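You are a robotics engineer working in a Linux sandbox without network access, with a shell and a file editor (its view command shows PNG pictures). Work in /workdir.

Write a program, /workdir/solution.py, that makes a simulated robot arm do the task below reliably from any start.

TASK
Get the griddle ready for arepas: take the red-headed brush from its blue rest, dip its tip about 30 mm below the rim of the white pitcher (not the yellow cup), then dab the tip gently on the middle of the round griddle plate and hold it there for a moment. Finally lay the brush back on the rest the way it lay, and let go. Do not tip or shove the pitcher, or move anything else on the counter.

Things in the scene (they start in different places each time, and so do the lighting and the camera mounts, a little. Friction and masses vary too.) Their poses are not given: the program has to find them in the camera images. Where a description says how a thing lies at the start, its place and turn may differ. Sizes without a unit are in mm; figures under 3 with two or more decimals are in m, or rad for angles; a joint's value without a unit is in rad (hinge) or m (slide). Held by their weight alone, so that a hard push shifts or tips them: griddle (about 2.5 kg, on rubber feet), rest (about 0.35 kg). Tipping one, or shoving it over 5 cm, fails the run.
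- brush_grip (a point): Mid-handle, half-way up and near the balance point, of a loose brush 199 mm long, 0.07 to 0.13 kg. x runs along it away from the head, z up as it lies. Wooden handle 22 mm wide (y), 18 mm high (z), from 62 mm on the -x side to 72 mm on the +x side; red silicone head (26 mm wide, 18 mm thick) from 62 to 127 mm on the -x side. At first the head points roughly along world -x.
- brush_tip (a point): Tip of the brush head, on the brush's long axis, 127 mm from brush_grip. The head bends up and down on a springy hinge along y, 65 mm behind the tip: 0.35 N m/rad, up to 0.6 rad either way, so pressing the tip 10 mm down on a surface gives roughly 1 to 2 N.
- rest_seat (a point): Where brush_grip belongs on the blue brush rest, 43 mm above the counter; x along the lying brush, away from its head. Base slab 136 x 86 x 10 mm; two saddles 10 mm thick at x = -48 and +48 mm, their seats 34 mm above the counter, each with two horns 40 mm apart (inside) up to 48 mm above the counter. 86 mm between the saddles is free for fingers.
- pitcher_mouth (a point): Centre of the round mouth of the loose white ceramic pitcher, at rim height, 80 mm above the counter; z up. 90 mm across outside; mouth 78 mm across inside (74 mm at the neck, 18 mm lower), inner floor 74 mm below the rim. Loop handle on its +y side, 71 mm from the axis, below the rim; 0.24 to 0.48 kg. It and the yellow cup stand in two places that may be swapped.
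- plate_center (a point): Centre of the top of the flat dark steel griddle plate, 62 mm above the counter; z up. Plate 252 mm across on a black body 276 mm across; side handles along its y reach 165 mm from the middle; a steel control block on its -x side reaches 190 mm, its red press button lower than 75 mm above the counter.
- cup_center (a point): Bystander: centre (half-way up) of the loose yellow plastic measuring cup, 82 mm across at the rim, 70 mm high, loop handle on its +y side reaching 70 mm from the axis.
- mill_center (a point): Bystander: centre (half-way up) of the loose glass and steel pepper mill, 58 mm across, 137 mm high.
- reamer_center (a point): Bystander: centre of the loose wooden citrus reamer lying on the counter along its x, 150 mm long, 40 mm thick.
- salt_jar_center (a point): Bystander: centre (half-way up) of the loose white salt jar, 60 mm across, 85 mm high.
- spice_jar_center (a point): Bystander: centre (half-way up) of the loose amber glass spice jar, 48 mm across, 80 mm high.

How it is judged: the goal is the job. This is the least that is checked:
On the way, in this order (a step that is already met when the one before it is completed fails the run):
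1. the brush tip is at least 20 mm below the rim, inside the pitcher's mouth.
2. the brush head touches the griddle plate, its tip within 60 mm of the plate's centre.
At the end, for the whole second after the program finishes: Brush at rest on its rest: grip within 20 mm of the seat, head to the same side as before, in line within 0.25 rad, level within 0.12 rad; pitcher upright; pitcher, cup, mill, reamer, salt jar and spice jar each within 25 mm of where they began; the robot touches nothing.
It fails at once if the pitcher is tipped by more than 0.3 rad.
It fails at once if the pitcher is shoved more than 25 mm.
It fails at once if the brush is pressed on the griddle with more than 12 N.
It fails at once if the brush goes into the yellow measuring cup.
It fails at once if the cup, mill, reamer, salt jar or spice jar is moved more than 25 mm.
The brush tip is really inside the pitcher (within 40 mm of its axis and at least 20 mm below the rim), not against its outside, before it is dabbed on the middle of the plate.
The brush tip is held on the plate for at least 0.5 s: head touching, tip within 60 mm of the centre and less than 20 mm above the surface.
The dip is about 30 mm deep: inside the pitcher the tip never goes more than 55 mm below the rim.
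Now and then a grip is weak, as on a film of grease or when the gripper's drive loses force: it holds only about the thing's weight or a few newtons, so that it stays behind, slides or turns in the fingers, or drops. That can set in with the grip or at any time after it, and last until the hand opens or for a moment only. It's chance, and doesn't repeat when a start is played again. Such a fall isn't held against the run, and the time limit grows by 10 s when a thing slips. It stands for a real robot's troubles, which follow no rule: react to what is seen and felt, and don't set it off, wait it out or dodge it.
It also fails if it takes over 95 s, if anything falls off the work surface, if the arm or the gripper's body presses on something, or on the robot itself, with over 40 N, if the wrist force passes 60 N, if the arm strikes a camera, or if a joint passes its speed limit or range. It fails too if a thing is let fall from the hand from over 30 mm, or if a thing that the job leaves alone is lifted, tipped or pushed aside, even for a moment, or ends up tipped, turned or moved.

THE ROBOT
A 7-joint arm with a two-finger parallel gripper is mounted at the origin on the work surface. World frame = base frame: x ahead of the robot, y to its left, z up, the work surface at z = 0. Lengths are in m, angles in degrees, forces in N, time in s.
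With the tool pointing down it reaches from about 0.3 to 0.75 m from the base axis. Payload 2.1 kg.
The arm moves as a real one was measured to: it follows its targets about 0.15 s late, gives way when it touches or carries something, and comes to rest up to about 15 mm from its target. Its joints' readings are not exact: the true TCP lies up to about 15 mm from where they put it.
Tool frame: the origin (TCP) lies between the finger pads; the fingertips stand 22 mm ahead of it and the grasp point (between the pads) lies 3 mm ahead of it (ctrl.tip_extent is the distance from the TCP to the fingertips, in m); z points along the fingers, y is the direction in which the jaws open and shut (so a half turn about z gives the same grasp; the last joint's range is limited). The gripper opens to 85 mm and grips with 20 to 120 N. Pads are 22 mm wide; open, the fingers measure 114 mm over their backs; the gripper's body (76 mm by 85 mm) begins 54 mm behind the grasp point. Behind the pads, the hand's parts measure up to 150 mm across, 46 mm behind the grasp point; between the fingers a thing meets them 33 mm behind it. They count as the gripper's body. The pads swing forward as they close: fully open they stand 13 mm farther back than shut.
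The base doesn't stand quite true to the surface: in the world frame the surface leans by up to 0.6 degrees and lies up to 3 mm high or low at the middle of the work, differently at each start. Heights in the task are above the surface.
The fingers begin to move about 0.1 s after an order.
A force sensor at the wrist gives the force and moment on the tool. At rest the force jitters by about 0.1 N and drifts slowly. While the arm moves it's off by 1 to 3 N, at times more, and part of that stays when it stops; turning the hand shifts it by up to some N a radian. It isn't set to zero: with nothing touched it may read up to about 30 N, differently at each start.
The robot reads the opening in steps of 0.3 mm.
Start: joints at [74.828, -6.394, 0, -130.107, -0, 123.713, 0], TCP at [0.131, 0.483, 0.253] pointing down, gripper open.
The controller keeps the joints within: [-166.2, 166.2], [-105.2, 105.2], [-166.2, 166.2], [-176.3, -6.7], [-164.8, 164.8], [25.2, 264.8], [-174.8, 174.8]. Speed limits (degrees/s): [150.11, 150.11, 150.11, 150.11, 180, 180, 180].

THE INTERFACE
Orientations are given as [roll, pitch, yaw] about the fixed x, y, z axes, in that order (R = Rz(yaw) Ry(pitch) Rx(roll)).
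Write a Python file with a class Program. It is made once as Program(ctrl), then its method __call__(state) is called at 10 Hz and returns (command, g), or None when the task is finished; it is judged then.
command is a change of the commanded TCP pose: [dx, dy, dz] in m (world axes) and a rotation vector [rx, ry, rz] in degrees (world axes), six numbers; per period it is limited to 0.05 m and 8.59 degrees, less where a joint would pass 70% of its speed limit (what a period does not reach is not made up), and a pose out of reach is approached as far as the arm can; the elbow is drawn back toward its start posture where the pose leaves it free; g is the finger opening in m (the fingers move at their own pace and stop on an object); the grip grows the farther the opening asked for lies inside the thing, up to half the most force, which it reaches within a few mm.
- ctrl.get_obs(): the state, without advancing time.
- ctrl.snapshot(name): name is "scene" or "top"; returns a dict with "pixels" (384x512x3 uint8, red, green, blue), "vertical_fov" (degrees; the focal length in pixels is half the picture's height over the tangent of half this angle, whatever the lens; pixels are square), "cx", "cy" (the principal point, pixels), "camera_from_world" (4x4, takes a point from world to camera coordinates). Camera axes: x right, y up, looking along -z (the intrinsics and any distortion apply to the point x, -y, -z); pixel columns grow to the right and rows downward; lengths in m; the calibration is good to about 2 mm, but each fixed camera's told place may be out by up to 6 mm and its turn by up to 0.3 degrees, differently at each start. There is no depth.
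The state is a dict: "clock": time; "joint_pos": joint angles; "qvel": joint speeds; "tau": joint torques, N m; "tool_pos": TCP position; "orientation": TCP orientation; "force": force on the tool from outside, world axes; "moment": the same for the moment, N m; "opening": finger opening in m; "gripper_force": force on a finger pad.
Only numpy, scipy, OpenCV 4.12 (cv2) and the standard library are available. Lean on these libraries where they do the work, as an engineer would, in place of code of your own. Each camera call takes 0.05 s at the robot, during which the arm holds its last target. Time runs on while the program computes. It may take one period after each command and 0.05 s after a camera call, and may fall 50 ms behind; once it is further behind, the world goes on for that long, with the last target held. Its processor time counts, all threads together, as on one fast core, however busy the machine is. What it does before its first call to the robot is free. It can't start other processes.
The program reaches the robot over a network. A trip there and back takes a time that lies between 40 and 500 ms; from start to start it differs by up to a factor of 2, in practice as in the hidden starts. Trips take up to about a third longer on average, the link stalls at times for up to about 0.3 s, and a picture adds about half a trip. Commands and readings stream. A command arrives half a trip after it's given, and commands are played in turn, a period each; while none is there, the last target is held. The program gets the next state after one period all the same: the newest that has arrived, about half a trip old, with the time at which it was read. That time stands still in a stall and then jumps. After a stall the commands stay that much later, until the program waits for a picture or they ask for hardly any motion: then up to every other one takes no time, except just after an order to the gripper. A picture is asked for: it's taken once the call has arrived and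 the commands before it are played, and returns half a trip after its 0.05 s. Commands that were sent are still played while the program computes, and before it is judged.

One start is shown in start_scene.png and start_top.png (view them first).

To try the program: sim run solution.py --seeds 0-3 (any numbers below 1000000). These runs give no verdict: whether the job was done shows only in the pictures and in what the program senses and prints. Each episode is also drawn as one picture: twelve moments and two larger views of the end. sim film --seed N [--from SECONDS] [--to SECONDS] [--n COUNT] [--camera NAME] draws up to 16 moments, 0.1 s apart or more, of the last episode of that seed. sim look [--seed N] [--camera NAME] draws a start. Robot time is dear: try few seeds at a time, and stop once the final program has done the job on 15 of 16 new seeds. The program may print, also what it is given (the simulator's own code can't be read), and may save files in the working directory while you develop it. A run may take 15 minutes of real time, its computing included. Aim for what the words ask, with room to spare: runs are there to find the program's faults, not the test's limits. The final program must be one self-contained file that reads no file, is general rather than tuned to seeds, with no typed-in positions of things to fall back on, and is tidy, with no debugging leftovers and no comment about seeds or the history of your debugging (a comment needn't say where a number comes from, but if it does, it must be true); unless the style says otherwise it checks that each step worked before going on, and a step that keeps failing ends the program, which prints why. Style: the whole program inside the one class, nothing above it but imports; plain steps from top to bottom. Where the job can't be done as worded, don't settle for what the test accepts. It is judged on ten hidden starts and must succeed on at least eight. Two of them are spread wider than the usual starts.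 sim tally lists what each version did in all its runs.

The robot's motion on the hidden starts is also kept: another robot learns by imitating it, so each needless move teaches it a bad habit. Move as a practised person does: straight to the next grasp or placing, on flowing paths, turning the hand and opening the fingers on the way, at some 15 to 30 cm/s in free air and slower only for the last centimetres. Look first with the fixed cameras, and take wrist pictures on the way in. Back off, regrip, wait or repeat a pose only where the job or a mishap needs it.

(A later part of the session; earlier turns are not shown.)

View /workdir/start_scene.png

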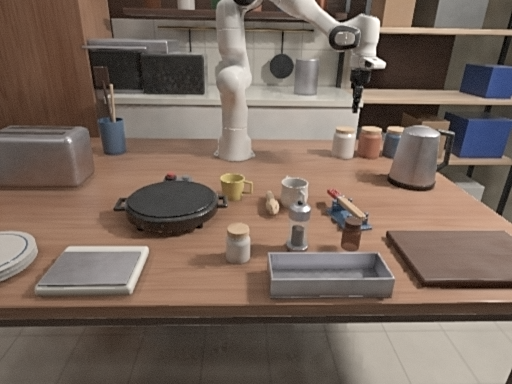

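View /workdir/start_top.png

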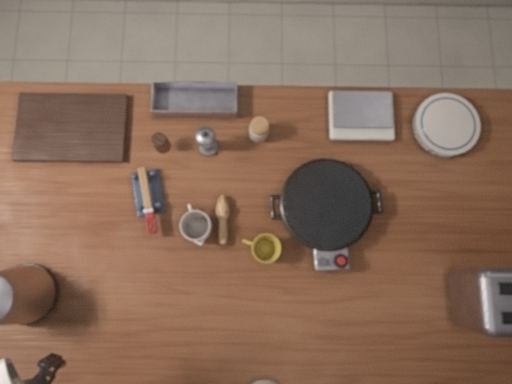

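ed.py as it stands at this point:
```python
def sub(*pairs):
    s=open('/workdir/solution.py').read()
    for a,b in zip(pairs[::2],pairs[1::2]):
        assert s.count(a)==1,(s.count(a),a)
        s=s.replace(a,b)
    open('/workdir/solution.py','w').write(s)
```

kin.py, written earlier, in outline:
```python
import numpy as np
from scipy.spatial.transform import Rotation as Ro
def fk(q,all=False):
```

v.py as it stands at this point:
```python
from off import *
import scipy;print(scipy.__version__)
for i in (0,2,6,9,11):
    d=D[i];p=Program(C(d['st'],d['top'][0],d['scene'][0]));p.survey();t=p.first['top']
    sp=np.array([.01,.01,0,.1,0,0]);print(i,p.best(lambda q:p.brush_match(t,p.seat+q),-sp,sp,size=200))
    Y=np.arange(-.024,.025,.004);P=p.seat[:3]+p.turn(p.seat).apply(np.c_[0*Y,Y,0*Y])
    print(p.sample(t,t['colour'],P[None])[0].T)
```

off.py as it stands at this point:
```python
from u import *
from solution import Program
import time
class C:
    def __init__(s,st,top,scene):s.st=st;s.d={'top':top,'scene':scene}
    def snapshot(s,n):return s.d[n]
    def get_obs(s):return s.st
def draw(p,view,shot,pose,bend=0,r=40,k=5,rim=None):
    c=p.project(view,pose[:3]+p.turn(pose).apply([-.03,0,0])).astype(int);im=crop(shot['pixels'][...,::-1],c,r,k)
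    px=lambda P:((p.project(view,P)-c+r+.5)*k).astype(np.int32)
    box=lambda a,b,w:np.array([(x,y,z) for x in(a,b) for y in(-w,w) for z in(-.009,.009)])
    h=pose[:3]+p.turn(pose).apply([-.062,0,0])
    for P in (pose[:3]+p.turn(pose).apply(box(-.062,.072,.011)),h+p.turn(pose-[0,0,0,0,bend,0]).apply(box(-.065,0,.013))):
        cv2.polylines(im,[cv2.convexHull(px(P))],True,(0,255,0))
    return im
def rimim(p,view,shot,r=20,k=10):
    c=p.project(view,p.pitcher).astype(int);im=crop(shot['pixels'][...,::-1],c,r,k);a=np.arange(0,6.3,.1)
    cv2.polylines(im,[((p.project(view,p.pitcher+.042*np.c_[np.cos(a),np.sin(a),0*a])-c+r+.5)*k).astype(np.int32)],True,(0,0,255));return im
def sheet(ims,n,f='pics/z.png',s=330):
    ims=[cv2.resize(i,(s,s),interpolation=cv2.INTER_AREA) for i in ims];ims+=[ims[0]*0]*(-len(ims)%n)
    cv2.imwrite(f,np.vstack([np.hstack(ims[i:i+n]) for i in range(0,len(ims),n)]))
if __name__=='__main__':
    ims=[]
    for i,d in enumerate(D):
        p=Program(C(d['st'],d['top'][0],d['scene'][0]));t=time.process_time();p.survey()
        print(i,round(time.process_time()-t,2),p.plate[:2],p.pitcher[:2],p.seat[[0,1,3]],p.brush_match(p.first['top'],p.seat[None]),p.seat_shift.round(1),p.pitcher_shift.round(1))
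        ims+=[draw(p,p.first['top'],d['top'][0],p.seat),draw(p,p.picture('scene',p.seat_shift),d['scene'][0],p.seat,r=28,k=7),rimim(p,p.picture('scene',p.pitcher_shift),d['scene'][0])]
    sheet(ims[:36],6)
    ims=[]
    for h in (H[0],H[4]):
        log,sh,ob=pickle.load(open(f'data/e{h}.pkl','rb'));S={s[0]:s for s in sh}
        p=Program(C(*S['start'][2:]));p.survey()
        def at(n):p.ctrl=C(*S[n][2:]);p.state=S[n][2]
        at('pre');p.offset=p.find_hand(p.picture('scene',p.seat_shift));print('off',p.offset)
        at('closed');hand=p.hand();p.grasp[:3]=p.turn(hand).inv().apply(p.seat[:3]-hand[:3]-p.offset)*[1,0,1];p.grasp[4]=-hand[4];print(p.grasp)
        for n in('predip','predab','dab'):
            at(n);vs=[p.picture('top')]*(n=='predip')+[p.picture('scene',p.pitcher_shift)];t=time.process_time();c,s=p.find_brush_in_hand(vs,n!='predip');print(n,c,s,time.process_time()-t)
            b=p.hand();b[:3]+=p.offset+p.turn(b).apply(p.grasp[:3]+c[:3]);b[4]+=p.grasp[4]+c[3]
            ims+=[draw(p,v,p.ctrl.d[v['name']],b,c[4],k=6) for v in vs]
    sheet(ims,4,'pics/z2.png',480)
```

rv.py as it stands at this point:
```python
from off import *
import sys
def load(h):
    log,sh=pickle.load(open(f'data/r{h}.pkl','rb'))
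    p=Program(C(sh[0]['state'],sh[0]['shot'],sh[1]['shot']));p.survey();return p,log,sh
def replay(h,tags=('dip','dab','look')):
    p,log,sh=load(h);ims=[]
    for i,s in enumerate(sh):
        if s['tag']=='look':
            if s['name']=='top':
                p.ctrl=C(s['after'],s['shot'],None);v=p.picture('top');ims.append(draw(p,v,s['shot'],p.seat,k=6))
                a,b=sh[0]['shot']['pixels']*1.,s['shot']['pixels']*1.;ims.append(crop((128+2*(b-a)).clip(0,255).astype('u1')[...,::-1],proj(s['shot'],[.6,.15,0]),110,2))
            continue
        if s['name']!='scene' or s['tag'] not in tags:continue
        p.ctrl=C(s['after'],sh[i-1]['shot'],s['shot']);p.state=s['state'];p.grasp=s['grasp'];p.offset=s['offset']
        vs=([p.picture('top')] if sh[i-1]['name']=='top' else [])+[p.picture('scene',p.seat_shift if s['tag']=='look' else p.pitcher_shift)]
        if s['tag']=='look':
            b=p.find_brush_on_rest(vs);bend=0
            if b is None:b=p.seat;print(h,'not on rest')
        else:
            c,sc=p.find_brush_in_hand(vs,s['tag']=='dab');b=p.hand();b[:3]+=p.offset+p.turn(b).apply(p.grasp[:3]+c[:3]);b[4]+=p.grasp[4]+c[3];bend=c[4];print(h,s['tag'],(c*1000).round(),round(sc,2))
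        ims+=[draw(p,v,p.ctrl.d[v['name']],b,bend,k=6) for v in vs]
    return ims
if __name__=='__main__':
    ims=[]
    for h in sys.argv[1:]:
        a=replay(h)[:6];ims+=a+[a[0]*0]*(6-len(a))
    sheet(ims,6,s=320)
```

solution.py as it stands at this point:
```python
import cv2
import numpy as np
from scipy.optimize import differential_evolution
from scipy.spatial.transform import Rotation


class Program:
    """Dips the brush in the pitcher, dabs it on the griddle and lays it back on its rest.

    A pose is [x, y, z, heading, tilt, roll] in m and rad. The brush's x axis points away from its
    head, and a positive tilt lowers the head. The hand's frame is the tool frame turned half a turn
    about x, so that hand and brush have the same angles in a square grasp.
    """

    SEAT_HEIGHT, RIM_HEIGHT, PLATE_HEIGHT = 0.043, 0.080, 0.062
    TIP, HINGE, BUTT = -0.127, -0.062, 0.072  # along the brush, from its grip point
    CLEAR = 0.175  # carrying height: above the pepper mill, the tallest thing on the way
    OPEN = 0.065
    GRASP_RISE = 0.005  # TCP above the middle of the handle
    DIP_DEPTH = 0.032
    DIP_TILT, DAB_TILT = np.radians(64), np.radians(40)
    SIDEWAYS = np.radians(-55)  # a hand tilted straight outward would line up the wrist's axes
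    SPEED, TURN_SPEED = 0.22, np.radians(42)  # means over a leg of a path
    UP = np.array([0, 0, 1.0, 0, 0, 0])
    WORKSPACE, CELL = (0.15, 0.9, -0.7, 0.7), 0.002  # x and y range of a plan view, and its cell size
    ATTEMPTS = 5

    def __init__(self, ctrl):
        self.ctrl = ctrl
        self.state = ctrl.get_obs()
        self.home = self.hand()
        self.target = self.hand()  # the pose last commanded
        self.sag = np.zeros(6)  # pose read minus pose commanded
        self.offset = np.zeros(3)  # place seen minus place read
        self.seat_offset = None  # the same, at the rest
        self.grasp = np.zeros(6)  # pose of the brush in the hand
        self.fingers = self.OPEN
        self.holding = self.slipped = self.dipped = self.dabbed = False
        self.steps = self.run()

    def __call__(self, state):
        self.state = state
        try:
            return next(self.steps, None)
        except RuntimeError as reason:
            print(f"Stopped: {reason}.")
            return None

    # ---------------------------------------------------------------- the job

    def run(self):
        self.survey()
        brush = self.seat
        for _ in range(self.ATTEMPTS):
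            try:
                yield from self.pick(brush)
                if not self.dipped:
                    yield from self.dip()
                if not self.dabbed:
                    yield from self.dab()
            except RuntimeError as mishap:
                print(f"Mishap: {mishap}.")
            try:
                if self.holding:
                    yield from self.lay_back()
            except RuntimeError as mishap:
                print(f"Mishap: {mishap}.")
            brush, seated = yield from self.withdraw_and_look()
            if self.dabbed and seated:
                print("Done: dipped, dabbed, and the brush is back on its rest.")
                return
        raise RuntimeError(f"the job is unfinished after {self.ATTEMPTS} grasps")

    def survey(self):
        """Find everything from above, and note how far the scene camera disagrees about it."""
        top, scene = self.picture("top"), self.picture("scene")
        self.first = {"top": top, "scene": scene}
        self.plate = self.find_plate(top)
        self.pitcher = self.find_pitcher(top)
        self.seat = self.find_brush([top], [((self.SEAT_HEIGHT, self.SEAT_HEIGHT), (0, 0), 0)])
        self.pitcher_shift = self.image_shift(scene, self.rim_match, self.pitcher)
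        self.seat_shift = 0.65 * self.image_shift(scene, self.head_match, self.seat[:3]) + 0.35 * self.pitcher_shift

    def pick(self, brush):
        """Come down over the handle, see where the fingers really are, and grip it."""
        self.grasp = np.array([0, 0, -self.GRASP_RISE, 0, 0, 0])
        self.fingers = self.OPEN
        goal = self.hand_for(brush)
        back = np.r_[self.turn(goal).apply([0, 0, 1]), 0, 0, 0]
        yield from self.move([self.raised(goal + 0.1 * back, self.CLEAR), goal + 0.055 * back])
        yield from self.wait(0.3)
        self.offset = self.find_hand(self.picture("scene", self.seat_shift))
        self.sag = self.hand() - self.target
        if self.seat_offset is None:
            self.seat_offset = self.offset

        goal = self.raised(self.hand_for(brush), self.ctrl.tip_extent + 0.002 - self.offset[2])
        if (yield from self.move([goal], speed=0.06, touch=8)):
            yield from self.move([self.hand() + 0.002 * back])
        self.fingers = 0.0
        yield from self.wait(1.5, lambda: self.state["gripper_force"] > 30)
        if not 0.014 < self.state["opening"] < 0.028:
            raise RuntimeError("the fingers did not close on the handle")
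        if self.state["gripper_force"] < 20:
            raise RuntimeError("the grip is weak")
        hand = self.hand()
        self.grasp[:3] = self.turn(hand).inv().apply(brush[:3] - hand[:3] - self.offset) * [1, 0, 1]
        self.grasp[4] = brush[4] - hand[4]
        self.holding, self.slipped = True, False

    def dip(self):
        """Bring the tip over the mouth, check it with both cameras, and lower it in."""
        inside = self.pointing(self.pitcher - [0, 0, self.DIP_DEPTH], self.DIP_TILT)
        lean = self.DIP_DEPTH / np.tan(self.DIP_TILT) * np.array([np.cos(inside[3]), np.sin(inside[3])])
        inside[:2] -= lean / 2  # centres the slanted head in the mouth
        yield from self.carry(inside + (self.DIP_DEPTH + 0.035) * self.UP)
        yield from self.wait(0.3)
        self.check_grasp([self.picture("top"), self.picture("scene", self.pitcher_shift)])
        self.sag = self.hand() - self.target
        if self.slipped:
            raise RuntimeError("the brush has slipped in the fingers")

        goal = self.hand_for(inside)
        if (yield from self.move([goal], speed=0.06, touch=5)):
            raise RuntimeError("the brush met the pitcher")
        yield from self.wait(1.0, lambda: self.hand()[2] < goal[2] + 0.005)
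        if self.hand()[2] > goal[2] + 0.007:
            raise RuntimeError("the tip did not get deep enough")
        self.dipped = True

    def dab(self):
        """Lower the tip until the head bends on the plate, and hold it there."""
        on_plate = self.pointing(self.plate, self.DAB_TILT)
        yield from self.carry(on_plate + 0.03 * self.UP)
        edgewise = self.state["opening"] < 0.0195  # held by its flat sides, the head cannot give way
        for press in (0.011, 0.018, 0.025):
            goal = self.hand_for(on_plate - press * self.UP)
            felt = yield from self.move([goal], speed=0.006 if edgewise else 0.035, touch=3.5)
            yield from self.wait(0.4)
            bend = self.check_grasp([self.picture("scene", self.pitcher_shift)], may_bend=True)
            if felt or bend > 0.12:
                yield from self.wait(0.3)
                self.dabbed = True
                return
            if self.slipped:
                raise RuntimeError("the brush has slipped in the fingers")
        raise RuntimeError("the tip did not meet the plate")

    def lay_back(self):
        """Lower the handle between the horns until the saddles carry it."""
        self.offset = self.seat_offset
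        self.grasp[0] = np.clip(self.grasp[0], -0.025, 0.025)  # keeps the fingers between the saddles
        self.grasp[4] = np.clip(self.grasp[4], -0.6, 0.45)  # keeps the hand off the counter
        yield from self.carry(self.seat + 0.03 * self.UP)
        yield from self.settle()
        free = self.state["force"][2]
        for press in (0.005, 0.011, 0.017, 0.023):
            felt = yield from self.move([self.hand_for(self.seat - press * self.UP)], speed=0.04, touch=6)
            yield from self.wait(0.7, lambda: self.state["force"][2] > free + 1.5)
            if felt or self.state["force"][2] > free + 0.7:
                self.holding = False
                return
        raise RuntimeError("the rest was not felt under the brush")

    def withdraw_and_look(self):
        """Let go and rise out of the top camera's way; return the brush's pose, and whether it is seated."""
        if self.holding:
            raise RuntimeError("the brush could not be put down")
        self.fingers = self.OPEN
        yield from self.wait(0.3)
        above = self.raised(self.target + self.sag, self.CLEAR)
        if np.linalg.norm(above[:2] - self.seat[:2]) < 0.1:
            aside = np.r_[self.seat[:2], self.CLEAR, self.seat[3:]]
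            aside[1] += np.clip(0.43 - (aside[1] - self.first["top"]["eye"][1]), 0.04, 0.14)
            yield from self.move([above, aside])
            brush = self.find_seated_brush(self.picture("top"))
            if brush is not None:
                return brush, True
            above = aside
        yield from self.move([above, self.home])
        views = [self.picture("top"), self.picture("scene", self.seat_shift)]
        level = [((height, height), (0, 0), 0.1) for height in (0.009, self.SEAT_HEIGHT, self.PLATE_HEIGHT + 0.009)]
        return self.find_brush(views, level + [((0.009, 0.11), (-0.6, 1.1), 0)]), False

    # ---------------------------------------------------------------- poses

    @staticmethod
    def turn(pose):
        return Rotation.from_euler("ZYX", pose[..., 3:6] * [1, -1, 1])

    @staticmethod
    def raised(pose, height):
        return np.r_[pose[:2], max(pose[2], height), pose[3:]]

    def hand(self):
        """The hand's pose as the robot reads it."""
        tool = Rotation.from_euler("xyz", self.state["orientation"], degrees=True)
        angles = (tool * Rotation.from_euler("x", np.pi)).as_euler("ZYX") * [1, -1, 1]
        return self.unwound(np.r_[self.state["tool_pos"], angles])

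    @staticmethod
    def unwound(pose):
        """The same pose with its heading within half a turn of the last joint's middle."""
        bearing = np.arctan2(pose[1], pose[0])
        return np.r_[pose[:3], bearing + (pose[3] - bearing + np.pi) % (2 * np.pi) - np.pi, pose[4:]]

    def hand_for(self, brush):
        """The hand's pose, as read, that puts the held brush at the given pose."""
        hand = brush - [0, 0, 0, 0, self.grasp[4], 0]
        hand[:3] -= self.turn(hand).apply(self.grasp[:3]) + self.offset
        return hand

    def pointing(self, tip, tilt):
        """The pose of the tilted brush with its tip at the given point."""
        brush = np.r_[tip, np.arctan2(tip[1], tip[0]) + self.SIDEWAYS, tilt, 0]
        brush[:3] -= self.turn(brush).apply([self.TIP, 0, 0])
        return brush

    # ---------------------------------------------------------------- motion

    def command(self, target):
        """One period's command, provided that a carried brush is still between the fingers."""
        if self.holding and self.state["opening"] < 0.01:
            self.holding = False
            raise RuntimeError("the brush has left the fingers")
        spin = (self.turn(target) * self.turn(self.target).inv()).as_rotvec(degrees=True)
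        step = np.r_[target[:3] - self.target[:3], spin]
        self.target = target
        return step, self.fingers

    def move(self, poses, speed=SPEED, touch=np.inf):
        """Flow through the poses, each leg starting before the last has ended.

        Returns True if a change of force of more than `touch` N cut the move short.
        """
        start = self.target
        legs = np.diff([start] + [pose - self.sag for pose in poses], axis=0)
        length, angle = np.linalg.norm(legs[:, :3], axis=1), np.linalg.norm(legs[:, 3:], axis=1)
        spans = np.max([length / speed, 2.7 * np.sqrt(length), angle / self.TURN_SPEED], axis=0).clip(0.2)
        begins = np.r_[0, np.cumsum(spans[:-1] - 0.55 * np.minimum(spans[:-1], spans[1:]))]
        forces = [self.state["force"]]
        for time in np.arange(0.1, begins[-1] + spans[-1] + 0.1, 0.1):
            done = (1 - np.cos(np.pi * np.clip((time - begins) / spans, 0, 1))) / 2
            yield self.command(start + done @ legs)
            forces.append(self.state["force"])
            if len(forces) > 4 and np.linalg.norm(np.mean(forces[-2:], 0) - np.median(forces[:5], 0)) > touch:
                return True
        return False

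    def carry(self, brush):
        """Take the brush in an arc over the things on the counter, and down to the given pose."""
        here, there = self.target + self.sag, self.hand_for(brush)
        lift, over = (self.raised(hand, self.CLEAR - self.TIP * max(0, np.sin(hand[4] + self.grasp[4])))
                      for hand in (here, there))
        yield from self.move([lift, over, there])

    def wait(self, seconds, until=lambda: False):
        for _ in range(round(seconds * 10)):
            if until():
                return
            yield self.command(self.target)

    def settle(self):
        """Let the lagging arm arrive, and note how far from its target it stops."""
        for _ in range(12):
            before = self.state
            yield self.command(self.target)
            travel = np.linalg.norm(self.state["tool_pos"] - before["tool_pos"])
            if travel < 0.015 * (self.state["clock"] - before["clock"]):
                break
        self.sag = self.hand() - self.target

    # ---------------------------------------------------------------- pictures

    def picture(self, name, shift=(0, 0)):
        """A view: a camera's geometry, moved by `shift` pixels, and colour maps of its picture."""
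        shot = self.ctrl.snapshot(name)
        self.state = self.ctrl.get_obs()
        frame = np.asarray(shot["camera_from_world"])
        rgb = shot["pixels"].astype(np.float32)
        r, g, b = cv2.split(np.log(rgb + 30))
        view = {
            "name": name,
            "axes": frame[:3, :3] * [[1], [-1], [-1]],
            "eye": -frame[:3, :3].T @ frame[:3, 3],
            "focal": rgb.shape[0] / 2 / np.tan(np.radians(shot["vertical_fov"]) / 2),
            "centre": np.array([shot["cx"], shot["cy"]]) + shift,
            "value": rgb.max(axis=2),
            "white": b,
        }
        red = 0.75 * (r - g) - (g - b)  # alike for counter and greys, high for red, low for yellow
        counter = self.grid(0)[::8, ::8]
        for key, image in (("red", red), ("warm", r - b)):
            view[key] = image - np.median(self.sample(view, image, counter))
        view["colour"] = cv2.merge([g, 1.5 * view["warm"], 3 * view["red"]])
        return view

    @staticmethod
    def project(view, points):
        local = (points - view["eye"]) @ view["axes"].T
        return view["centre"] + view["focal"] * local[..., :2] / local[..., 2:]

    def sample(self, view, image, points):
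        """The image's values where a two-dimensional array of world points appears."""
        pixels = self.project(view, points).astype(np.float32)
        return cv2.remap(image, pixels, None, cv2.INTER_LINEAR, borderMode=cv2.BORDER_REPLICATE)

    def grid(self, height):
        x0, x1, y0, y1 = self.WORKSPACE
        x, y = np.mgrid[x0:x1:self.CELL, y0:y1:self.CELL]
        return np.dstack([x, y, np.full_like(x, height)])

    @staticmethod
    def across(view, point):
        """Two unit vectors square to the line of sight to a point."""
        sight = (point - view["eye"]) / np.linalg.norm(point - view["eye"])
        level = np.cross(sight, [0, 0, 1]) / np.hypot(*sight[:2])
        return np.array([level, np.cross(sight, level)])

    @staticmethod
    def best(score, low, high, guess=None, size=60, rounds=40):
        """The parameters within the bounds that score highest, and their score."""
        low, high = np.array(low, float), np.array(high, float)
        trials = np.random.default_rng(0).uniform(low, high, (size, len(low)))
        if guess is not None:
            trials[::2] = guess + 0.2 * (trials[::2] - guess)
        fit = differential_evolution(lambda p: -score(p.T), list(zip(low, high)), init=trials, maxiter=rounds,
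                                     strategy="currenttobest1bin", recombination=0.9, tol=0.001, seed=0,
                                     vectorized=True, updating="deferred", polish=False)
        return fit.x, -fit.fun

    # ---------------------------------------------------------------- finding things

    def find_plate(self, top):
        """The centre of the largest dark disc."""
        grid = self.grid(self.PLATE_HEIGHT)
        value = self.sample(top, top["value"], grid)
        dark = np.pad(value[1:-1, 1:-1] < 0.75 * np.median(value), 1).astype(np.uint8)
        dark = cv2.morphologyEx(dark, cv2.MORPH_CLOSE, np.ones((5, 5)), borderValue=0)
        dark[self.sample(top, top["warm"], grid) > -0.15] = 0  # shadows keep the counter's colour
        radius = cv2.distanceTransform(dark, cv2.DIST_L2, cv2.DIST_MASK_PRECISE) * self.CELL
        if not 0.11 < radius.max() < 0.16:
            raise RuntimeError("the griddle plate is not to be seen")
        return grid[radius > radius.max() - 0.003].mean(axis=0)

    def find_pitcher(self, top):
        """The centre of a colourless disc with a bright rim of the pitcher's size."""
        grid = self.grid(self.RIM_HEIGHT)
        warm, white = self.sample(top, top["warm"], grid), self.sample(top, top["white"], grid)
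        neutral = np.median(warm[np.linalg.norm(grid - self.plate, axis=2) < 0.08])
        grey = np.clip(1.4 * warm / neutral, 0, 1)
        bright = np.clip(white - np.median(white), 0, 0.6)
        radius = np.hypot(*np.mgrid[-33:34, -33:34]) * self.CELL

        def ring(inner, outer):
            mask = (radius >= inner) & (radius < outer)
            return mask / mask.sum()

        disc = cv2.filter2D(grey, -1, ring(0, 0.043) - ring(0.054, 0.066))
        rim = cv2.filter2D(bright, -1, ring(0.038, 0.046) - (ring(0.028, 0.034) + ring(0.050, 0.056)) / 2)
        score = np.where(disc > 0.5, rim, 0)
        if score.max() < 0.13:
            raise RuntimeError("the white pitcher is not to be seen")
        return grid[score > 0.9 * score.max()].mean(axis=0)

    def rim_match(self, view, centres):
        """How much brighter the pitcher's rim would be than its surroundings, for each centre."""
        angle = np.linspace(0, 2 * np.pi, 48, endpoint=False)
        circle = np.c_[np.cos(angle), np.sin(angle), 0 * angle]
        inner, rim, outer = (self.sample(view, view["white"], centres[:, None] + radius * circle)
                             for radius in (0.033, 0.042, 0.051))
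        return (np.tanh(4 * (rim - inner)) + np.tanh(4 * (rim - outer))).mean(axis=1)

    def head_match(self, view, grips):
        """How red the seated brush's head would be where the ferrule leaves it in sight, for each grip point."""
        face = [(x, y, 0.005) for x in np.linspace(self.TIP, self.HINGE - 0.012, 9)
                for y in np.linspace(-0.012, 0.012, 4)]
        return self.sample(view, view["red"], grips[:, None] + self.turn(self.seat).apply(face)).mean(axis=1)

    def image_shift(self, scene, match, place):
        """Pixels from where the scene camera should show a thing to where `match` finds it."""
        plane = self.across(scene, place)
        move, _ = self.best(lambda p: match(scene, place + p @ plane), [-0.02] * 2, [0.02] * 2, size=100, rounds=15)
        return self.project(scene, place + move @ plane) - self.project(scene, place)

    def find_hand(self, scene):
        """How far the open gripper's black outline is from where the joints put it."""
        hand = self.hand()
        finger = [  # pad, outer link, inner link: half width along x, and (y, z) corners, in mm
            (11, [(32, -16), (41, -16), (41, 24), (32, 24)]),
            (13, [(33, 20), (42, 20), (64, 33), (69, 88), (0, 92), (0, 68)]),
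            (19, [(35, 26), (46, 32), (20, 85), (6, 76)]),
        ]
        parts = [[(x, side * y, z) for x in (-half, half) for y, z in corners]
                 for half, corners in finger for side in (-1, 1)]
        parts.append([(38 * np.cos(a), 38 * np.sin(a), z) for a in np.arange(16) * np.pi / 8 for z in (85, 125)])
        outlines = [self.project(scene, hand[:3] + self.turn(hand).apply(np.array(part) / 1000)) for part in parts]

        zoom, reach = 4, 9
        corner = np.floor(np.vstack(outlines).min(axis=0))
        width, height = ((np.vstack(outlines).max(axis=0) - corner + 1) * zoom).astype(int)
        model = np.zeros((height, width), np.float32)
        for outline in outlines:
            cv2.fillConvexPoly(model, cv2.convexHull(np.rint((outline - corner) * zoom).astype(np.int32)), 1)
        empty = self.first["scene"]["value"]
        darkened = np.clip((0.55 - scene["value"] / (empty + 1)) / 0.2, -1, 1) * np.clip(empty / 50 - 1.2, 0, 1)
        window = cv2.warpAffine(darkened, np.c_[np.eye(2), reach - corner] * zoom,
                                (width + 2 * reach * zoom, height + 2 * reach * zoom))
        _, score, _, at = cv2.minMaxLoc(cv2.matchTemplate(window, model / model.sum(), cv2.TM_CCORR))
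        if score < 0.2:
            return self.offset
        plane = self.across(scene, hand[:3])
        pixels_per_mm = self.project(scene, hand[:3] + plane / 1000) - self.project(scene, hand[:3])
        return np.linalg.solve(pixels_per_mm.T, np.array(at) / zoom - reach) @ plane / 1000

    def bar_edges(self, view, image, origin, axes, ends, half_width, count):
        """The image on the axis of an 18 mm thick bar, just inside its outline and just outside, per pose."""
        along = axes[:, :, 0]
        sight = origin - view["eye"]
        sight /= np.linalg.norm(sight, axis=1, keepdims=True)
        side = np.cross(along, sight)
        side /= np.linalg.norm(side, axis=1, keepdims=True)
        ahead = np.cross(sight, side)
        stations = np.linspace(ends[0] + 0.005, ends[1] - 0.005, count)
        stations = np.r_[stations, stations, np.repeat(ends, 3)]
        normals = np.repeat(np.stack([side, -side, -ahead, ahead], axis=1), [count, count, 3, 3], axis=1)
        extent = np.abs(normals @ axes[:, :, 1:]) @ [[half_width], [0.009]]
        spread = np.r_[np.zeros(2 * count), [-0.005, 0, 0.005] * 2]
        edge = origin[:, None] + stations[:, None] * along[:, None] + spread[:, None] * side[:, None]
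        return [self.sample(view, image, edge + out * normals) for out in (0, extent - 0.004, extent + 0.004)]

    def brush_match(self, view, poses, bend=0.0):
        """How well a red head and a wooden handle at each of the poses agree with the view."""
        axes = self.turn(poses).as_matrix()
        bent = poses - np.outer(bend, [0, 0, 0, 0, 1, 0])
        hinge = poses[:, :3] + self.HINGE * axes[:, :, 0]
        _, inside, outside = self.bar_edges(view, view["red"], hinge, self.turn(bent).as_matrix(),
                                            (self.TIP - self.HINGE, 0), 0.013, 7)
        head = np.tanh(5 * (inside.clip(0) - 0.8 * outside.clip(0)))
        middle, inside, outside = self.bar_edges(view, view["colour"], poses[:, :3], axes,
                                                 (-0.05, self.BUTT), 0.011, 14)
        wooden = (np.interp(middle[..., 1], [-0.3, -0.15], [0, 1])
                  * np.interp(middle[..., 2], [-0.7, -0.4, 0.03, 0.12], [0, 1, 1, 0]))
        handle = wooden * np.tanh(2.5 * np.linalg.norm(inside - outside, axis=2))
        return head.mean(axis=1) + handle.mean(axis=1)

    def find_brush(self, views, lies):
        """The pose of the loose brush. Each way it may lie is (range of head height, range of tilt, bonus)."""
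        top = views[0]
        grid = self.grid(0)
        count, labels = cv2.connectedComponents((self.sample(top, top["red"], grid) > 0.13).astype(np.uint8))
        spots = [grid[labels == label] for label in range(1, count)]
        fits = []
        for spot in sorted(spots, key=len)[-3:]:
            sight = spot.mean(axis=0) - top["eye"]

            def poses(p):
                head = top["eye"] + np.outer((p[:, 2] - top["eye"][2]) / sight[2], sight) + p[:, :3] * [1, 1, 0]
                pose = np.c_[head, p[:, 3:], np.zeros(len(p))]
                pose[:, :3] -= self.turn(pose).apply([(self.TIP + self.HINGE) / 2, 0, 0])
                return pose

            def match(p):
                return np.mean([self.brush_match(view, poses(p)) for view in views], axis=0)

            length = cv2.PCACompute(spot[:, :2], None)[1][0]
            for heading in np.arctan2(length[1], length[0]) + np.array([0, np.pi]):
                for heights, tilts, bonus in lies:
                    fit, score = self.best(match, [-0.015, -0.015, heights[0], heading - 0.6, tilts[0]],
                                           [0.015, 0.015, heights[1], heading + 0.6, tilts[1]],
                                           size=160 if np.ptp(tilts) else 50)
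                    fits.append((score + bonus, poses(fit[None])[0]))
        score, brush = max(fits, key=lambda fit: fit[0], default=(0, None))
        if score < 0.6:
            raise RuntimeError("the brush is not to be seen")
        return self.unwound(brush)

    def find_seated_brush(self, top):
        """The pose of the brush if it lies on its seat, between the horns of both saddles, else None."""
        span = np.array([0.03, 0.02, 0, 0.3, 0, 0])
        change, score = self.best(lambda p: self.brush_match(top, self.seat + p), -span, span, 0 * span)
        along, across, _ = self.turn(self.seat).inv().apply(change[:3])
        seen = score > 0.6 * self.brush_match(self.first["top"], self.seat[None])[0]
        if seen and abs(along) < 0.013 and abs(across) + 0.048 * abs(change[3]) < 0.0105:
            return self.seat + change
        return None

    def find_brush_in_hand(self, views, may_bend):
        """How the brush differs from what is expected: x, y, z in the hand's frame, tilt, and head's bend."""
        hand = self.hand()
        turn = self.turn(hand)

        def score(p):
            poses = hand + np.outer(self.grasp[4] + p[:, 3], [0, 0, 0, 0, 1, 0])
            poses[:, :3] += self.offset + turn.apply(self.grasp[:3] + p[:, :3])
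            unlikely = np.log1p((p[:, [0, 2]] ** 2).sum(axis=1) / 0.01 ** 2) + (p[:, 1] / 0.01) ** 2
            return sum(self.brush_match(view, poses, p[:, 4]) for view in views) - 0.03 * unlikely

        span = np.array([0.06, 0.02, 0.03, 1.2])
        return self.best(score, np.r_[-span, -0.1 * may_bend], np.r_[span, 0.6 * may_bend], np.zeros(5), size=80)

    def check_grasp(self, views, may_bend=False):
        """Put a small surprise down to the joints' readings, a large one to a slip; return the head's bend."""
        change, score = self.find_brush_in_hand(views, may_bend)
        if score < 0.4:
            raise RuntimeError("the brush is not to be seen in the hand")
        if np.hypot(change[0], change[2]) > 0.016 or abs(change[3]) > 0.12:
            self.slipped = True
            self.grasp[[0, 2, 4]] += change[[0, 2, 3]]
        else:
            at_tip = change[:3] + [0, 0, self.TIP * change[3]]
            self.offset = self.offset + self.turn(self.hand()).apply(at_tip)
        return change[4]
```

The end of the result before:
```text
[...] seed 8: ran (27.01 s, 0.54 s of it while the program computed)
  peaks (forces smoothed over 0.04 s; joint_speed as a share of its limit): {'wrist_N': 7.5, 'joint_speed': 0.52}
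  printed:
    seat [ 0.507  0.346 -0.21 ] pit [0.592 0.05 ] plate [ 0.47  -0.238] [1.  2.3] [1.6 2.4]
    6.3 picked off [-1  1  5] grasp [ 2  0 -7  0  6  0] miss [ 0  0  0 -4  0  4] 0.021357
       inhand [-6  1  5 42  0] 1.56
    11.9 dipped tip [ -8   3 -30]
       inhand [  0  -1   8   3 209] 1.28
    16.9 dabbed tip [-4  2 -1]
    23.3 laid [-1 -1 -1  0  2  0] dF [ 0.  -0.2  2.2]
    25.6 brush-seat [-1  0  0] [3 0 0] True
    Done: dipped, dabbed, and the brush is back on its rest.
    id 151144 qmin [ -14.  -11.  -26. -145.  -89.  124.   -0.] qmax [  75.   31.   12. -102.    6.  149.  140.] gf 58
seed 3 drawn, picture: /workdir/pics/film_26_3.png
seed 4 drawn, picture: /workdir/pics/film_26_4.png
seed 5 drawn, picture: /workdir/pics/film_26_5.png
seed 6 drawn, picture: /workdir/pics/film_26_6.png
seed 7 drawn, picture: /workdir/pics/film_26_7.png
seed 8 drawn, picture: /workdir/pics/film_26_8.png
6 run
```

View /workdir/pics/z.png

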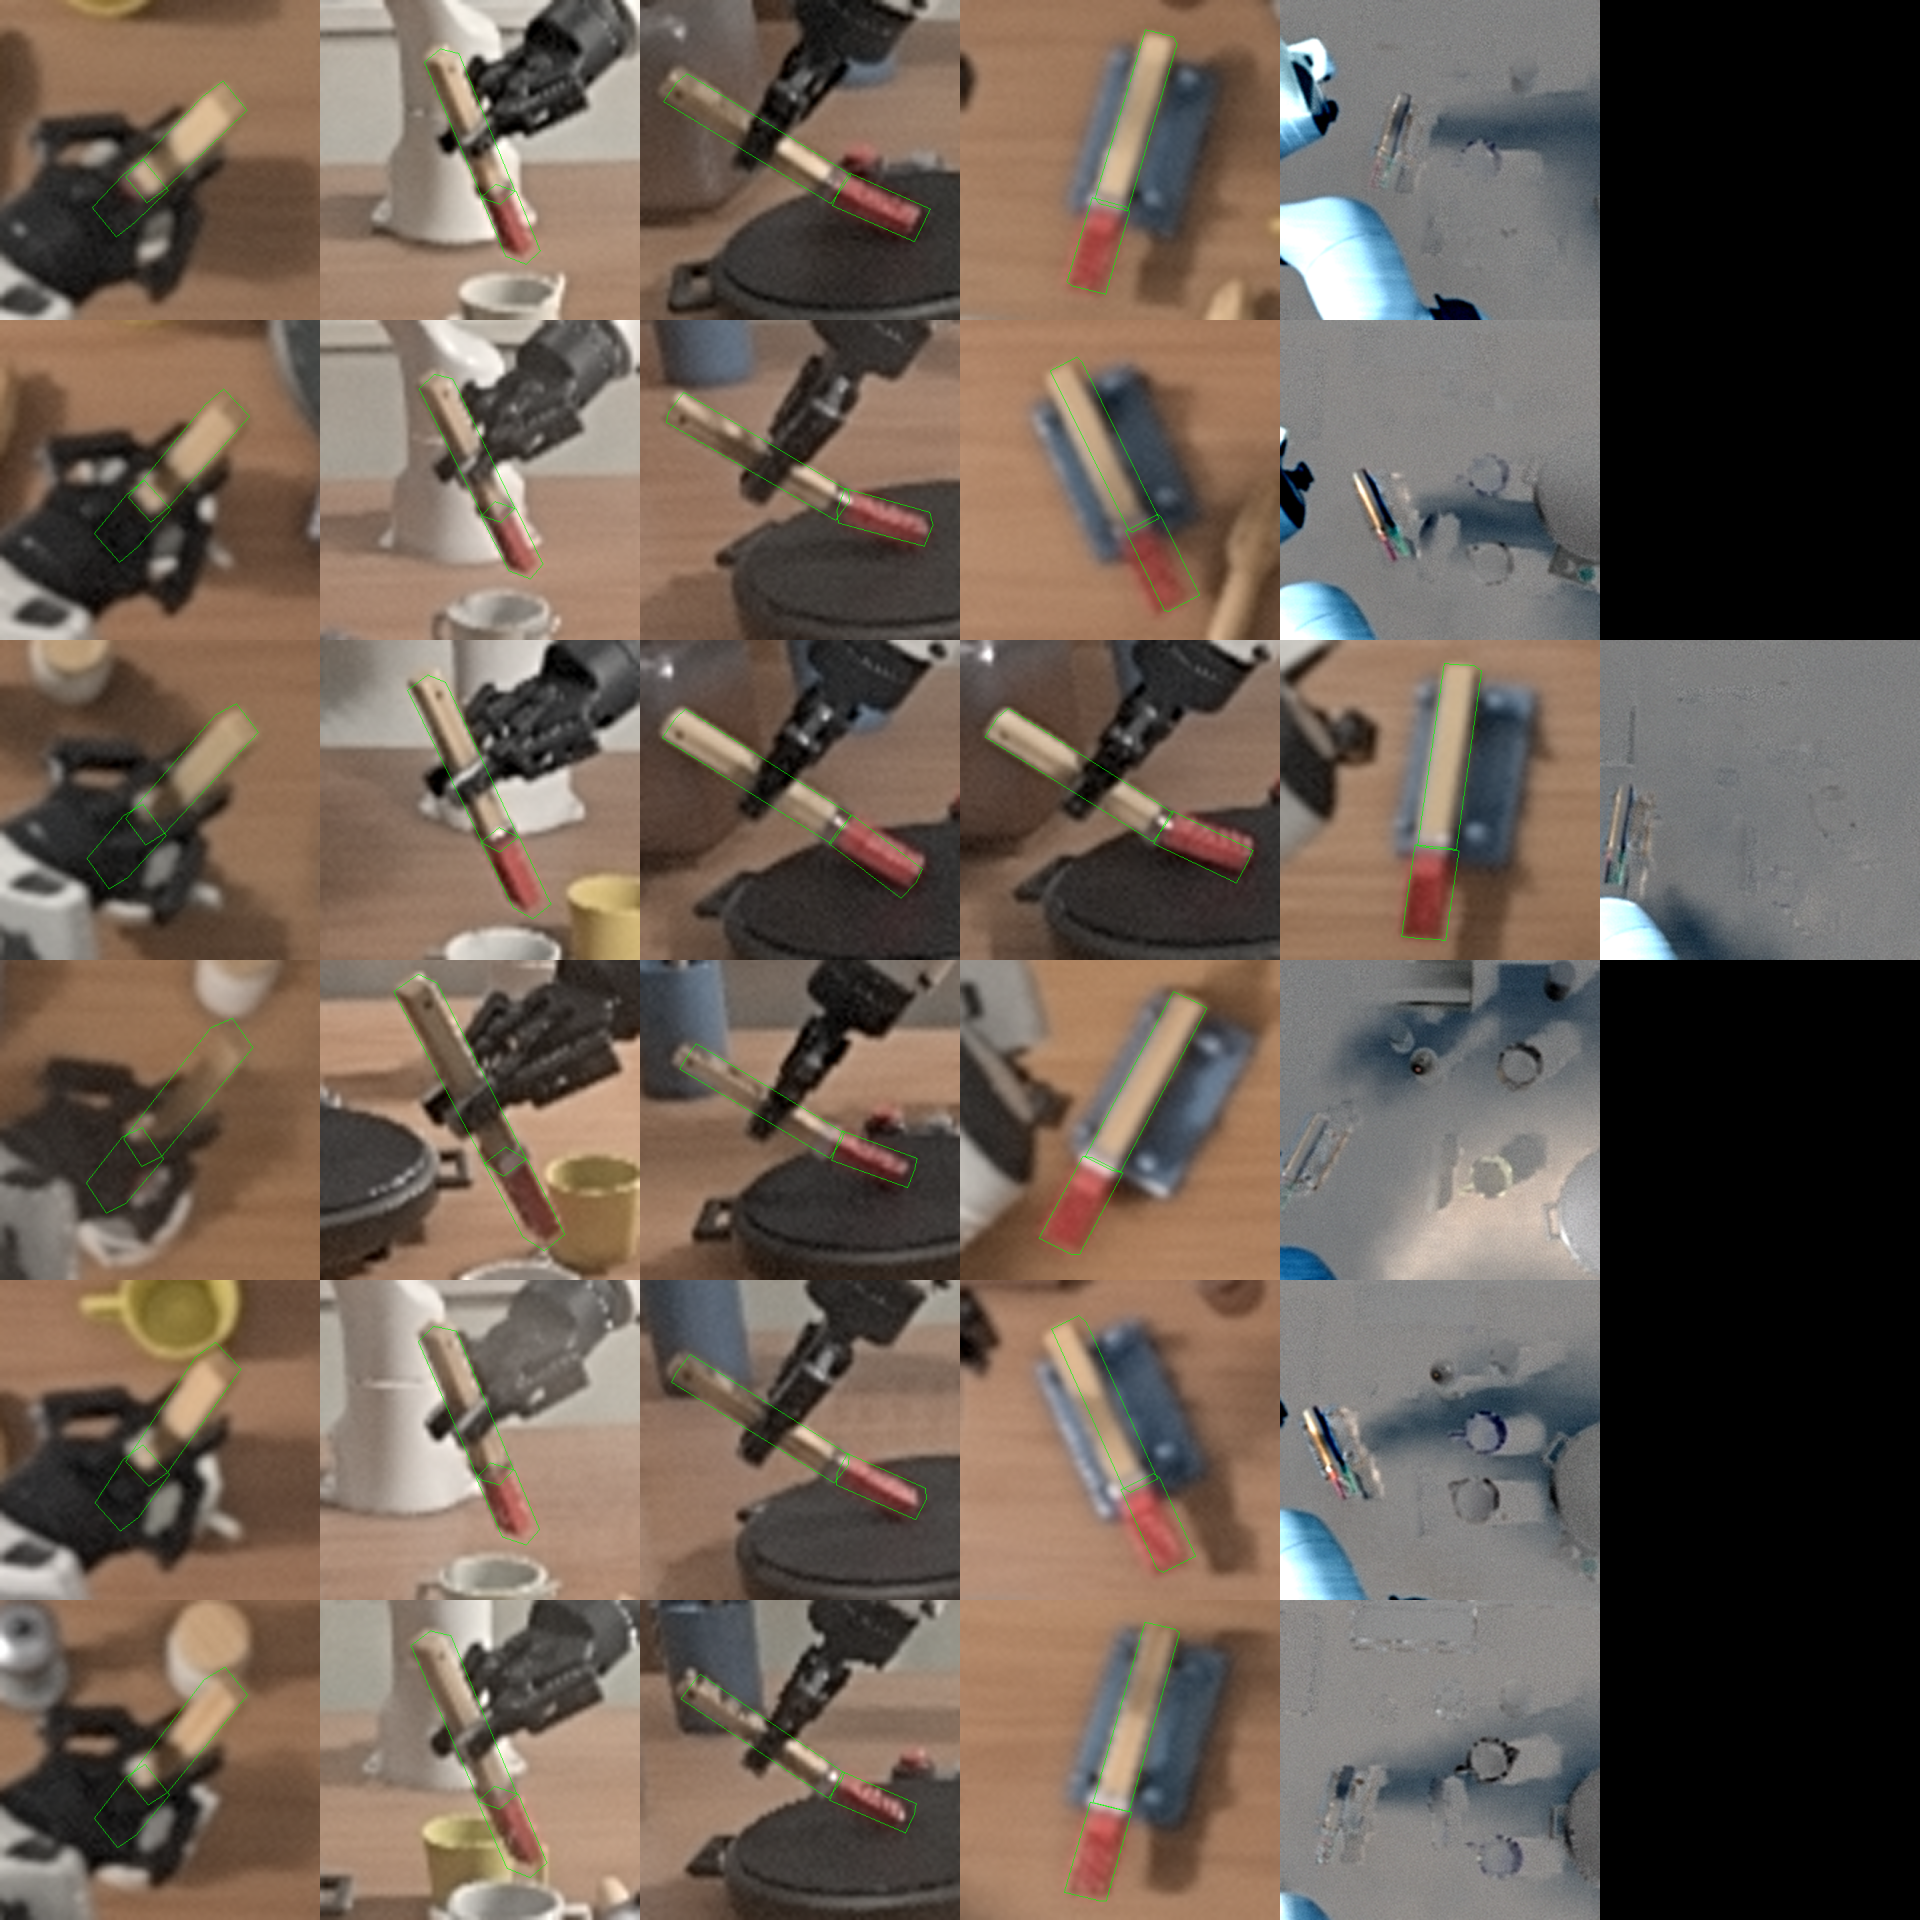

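```bash
cd /workdir; python3 - <<'E'
from ed import sub
sub('''        self.sag = self.hand() - self.target
        if self.seat_offset is None:
            self.seat_offset = self.offset
''','''        self.sag = self.hand() - self.target
''','''        yield from self.wait(1.5, lambda: self.state["gripper_force"] > 30)
''','''        yield from self.wait(0.5)
        top = self.picture("top")
        yield from self.wait(0.8, lambda: self.state["gripper_force"] > 30)
''','''        hand = self.hand()
        self.grasp[:3] =''','''        hand = self.hand()
        self.offset = self.offset + self.find_nudge(top, brush)
        if self.seat_offset is None or np.linalg.norm((brush - self.seat)[:3]) < 0.02:
            self.seat_offset = self.offset
        self.grasp[:3] =''','''    def bar_edges(''','''    def find_nudge(self, top, brush):
        """How far the closing fingers moved the brush sideways, by the part of its head that the arm leaves free."""
        x, y = np.mgrid[self.TIP + 0.006:self.HINGE - 0.01:0.003, -0.034:0.0345:0.001]
        points = brush[:3] + np.dstack([x, y, 0 * x]) @ self.turn(brush).as_matrix().T
        red = self.sample(top, top["red"], points)
        head = red > max(0.1, 0.45 * red.max())
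        width = head.sum(axis=1)
        whole = width >= max(22, width.max() - 3)
        if whole.sum() < 3:
            return np.zeros(3)
        return self.turn(brush).apply([0, y[whole][head[whole]].mean(), 0])

    def bar_edges(''','''        if np.hypot(change[0], change[2]) > 0.016 or''','''        hand = self.hand()
        in_scene = self.across(views[-1], hand[:3]) @ self.turn(hand).apply(change[:3])
        if np.linalg.norm(in_scene) > 0.017 or''','self.turn(self.hand()).apply(at_tip)','self.turn(hand).apply(at_tip)',
'(0.011, 0.018, 0.025)','(0.014, 0.020, 0.026)','(0.005, 0.011, 0.017, 0.023)','(0.004, 0.010, 0.016, 0.022)','speed=0.04, touch=6','speed=0.03, touch=6')
E
cat > v.py <<'E'
from off import *
import kin
for h in (H[0],H[4]):
    log,sh,ob=pickle.load(open(f'data/e{h}.pkl','rb'));S={s[0]:s for s in sh}
    p=Program(C(*S['start'][2:]));p.survey()
    for n in('start','pre','at','closed','end'):
        p.ctrl=C(*S[n][2:]);print(n,p.find_nudge(p.picture('top'),p.seat)*1000)
for h in (H[3],H[4],H[7]):
    log,sh=pickle.load(open(f'data/r{h}.pkl','rb'))
    for t in('dip','dab','lay'):print(h,t,np.abs([l[1]['qvel'] for l in log if l[0]==t]).max(0).round())
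def step(q,pose):
    R=p.turn(pose).as_matrix()@np.diag([1,-1,-1])
    for i in range(4):
        T,Ts=kin.fk(q,1);J=np.array([np.r_[np.cross(t[:3,2],T[:3,3]-t[:3,3]),t[:3,2]] for t in Ts]).T
        e=np.r_[pose[:3]-T[:3,3],kin.Ro.from_matrix(R@T[:3,:3].T).as_rotvec()];Jp=np.linalg.pinv(J)
        q=q+Jp@e+(i==0)*.1*(np.eye(7)-Jp@J)[:,2]*-q[2]
    return q
lim=np.array([150]*4+[180]*3)
for seat,pit,pl in (((.551,.279,.49),(.426,.043),(.567,-.185)),((.59,.38,.6),(.36,.0),(.42,-.3)),((.66,.24,-.24),(.417,.047),(.54,-.32)),((.57,.366,.6),(.39,.2),(.52,-.12))):
  for k in (0,.4,.7):
    q=kin.q0.copy();a=np.array([.131,.482,.251,1.306,0,0]);out=[]
    S=np.array([*seat[:2],.175,seat[2],0,0])
    for b in (S,p.pointing(np.r_[pit,.175],p.DIP_TILT),p.pointing(np.r_[pit,.05],p.DIP_TILT),p.pointing(np.r_[pl,.175],p.DAB_TILT),S):
        n=int(10*max(np.linalg.norm((b-a)[:3])/.22,np.linalg.norm((b-a)[3:])/p.TURN_SPEED,1))+1;m=0
        for s in np.arange(1,n+1)/n:
            d=(1-np.cos(np.pi*s))/2;q2=step(q,a+(b-a)*(d+k*d*(1-d)*np.sign(b[4]-a[4])*np.array([0,0,0,1,-1,0])));m=max(m,(np.degrees(abs(q2-q))*10/lim).max());q=q2
        a=b;out.append((round(m,2),np.degrees(q).round()))
    print(k,[float(o[0]) for o in out],out[2][1])
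E
python3 v.py
```

```text
start [-0.273  0.78   0.   ]
pre [-0.205  0.587  0.   ]
at [ 0.007 -0.02   0.   ]
closed [-1.981  5.664  0.   ]
end [0. 0. 0.]
start [-0.074  0.139  0.   ]
pre [ 0.466 -0.87   0.   ]
at [-0.295  0.55   0.   ]
closed [-4.725  8.823  0.   ]
end [-4.846  9.048  0.   ]
507931 dip [ 24.  54.  25.  78. 122.  45. 125.]
507931 dab [27. 38. 23. 41. 43. 23. 40.]
507931 lay [12. 23. 18. 32. 32. 20. 34.]
506437 dip [ 38.  33.  31.  47. 107.  46. 127.]
506437 dab [22. 37. 25. 43. 40. 26. 41.]
506437 lay [17. 24. 16. 28. 66. 27. 85.]
453930 dip [ 13.  39.  26.  61. 112.  52. 127.]
453930 dab [27. 32. 22. 26. 36. 24. 38.]
453930 lay [22. 29. 14. 41. 51. 27. 61.]
0 [0.17, 0.78, 0.19, 0.35, 0.42] [  16.   -1.    6. -154.  -94.  121.  150.]
0.4 [0.17, 0.65, 0.19, 0.36, 0.35] [  18.   -1.    4. -154.  -94.  121.  150.]
0.7 [0.17, 0.59, 0.19, 0.39, 0.32] [  19.   -1.    4. -154.  -94.  121.  150.]
0 [0.27, 0.75, 0.24, 0.27, 0.3] [  16.  -11.    5. -165.  -90.  120.  152.]
0.4 [0.27, 0.63, 0.24, 0.28, 0.28] [  17.  -11.    4. -165.  -90.  120.  152.]
0.7 [0.27, 0.57, 0.24, 0.31, 0.26] [  18.  -11.    3. -165.  -91.  120.  152.]
0 [0.26, 0.76, 0.2, 0.3, 0.23] [  28.   -2.   -4. -156.  -94.  121.  150.]
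0.4 [0.26, 0.67, 0.2, 0.32, 0.2] [  26.   -2.   -3. -156.  -94.  121.  150.]
0.7 [0.26, 0.65, 0.2, 0.34, 0.19] [  25.   -2.   -1. -156.  -93.  121.  150.]
0 [0.24, 0.97, 0.19, 0.25, 0.41] [  41.    0.    2. -153.  -94.  122.  149.]
0.4 [0.24, 0.78, 0.19, 0.27, 0.35] [  40.    0.    3. -153.  -94.  122.  149.]
0.7 [0.24, 0.7, 0.19, 0.29, 0.32] [  40.    0.    3. -153.  -94.  122.  149.]
```

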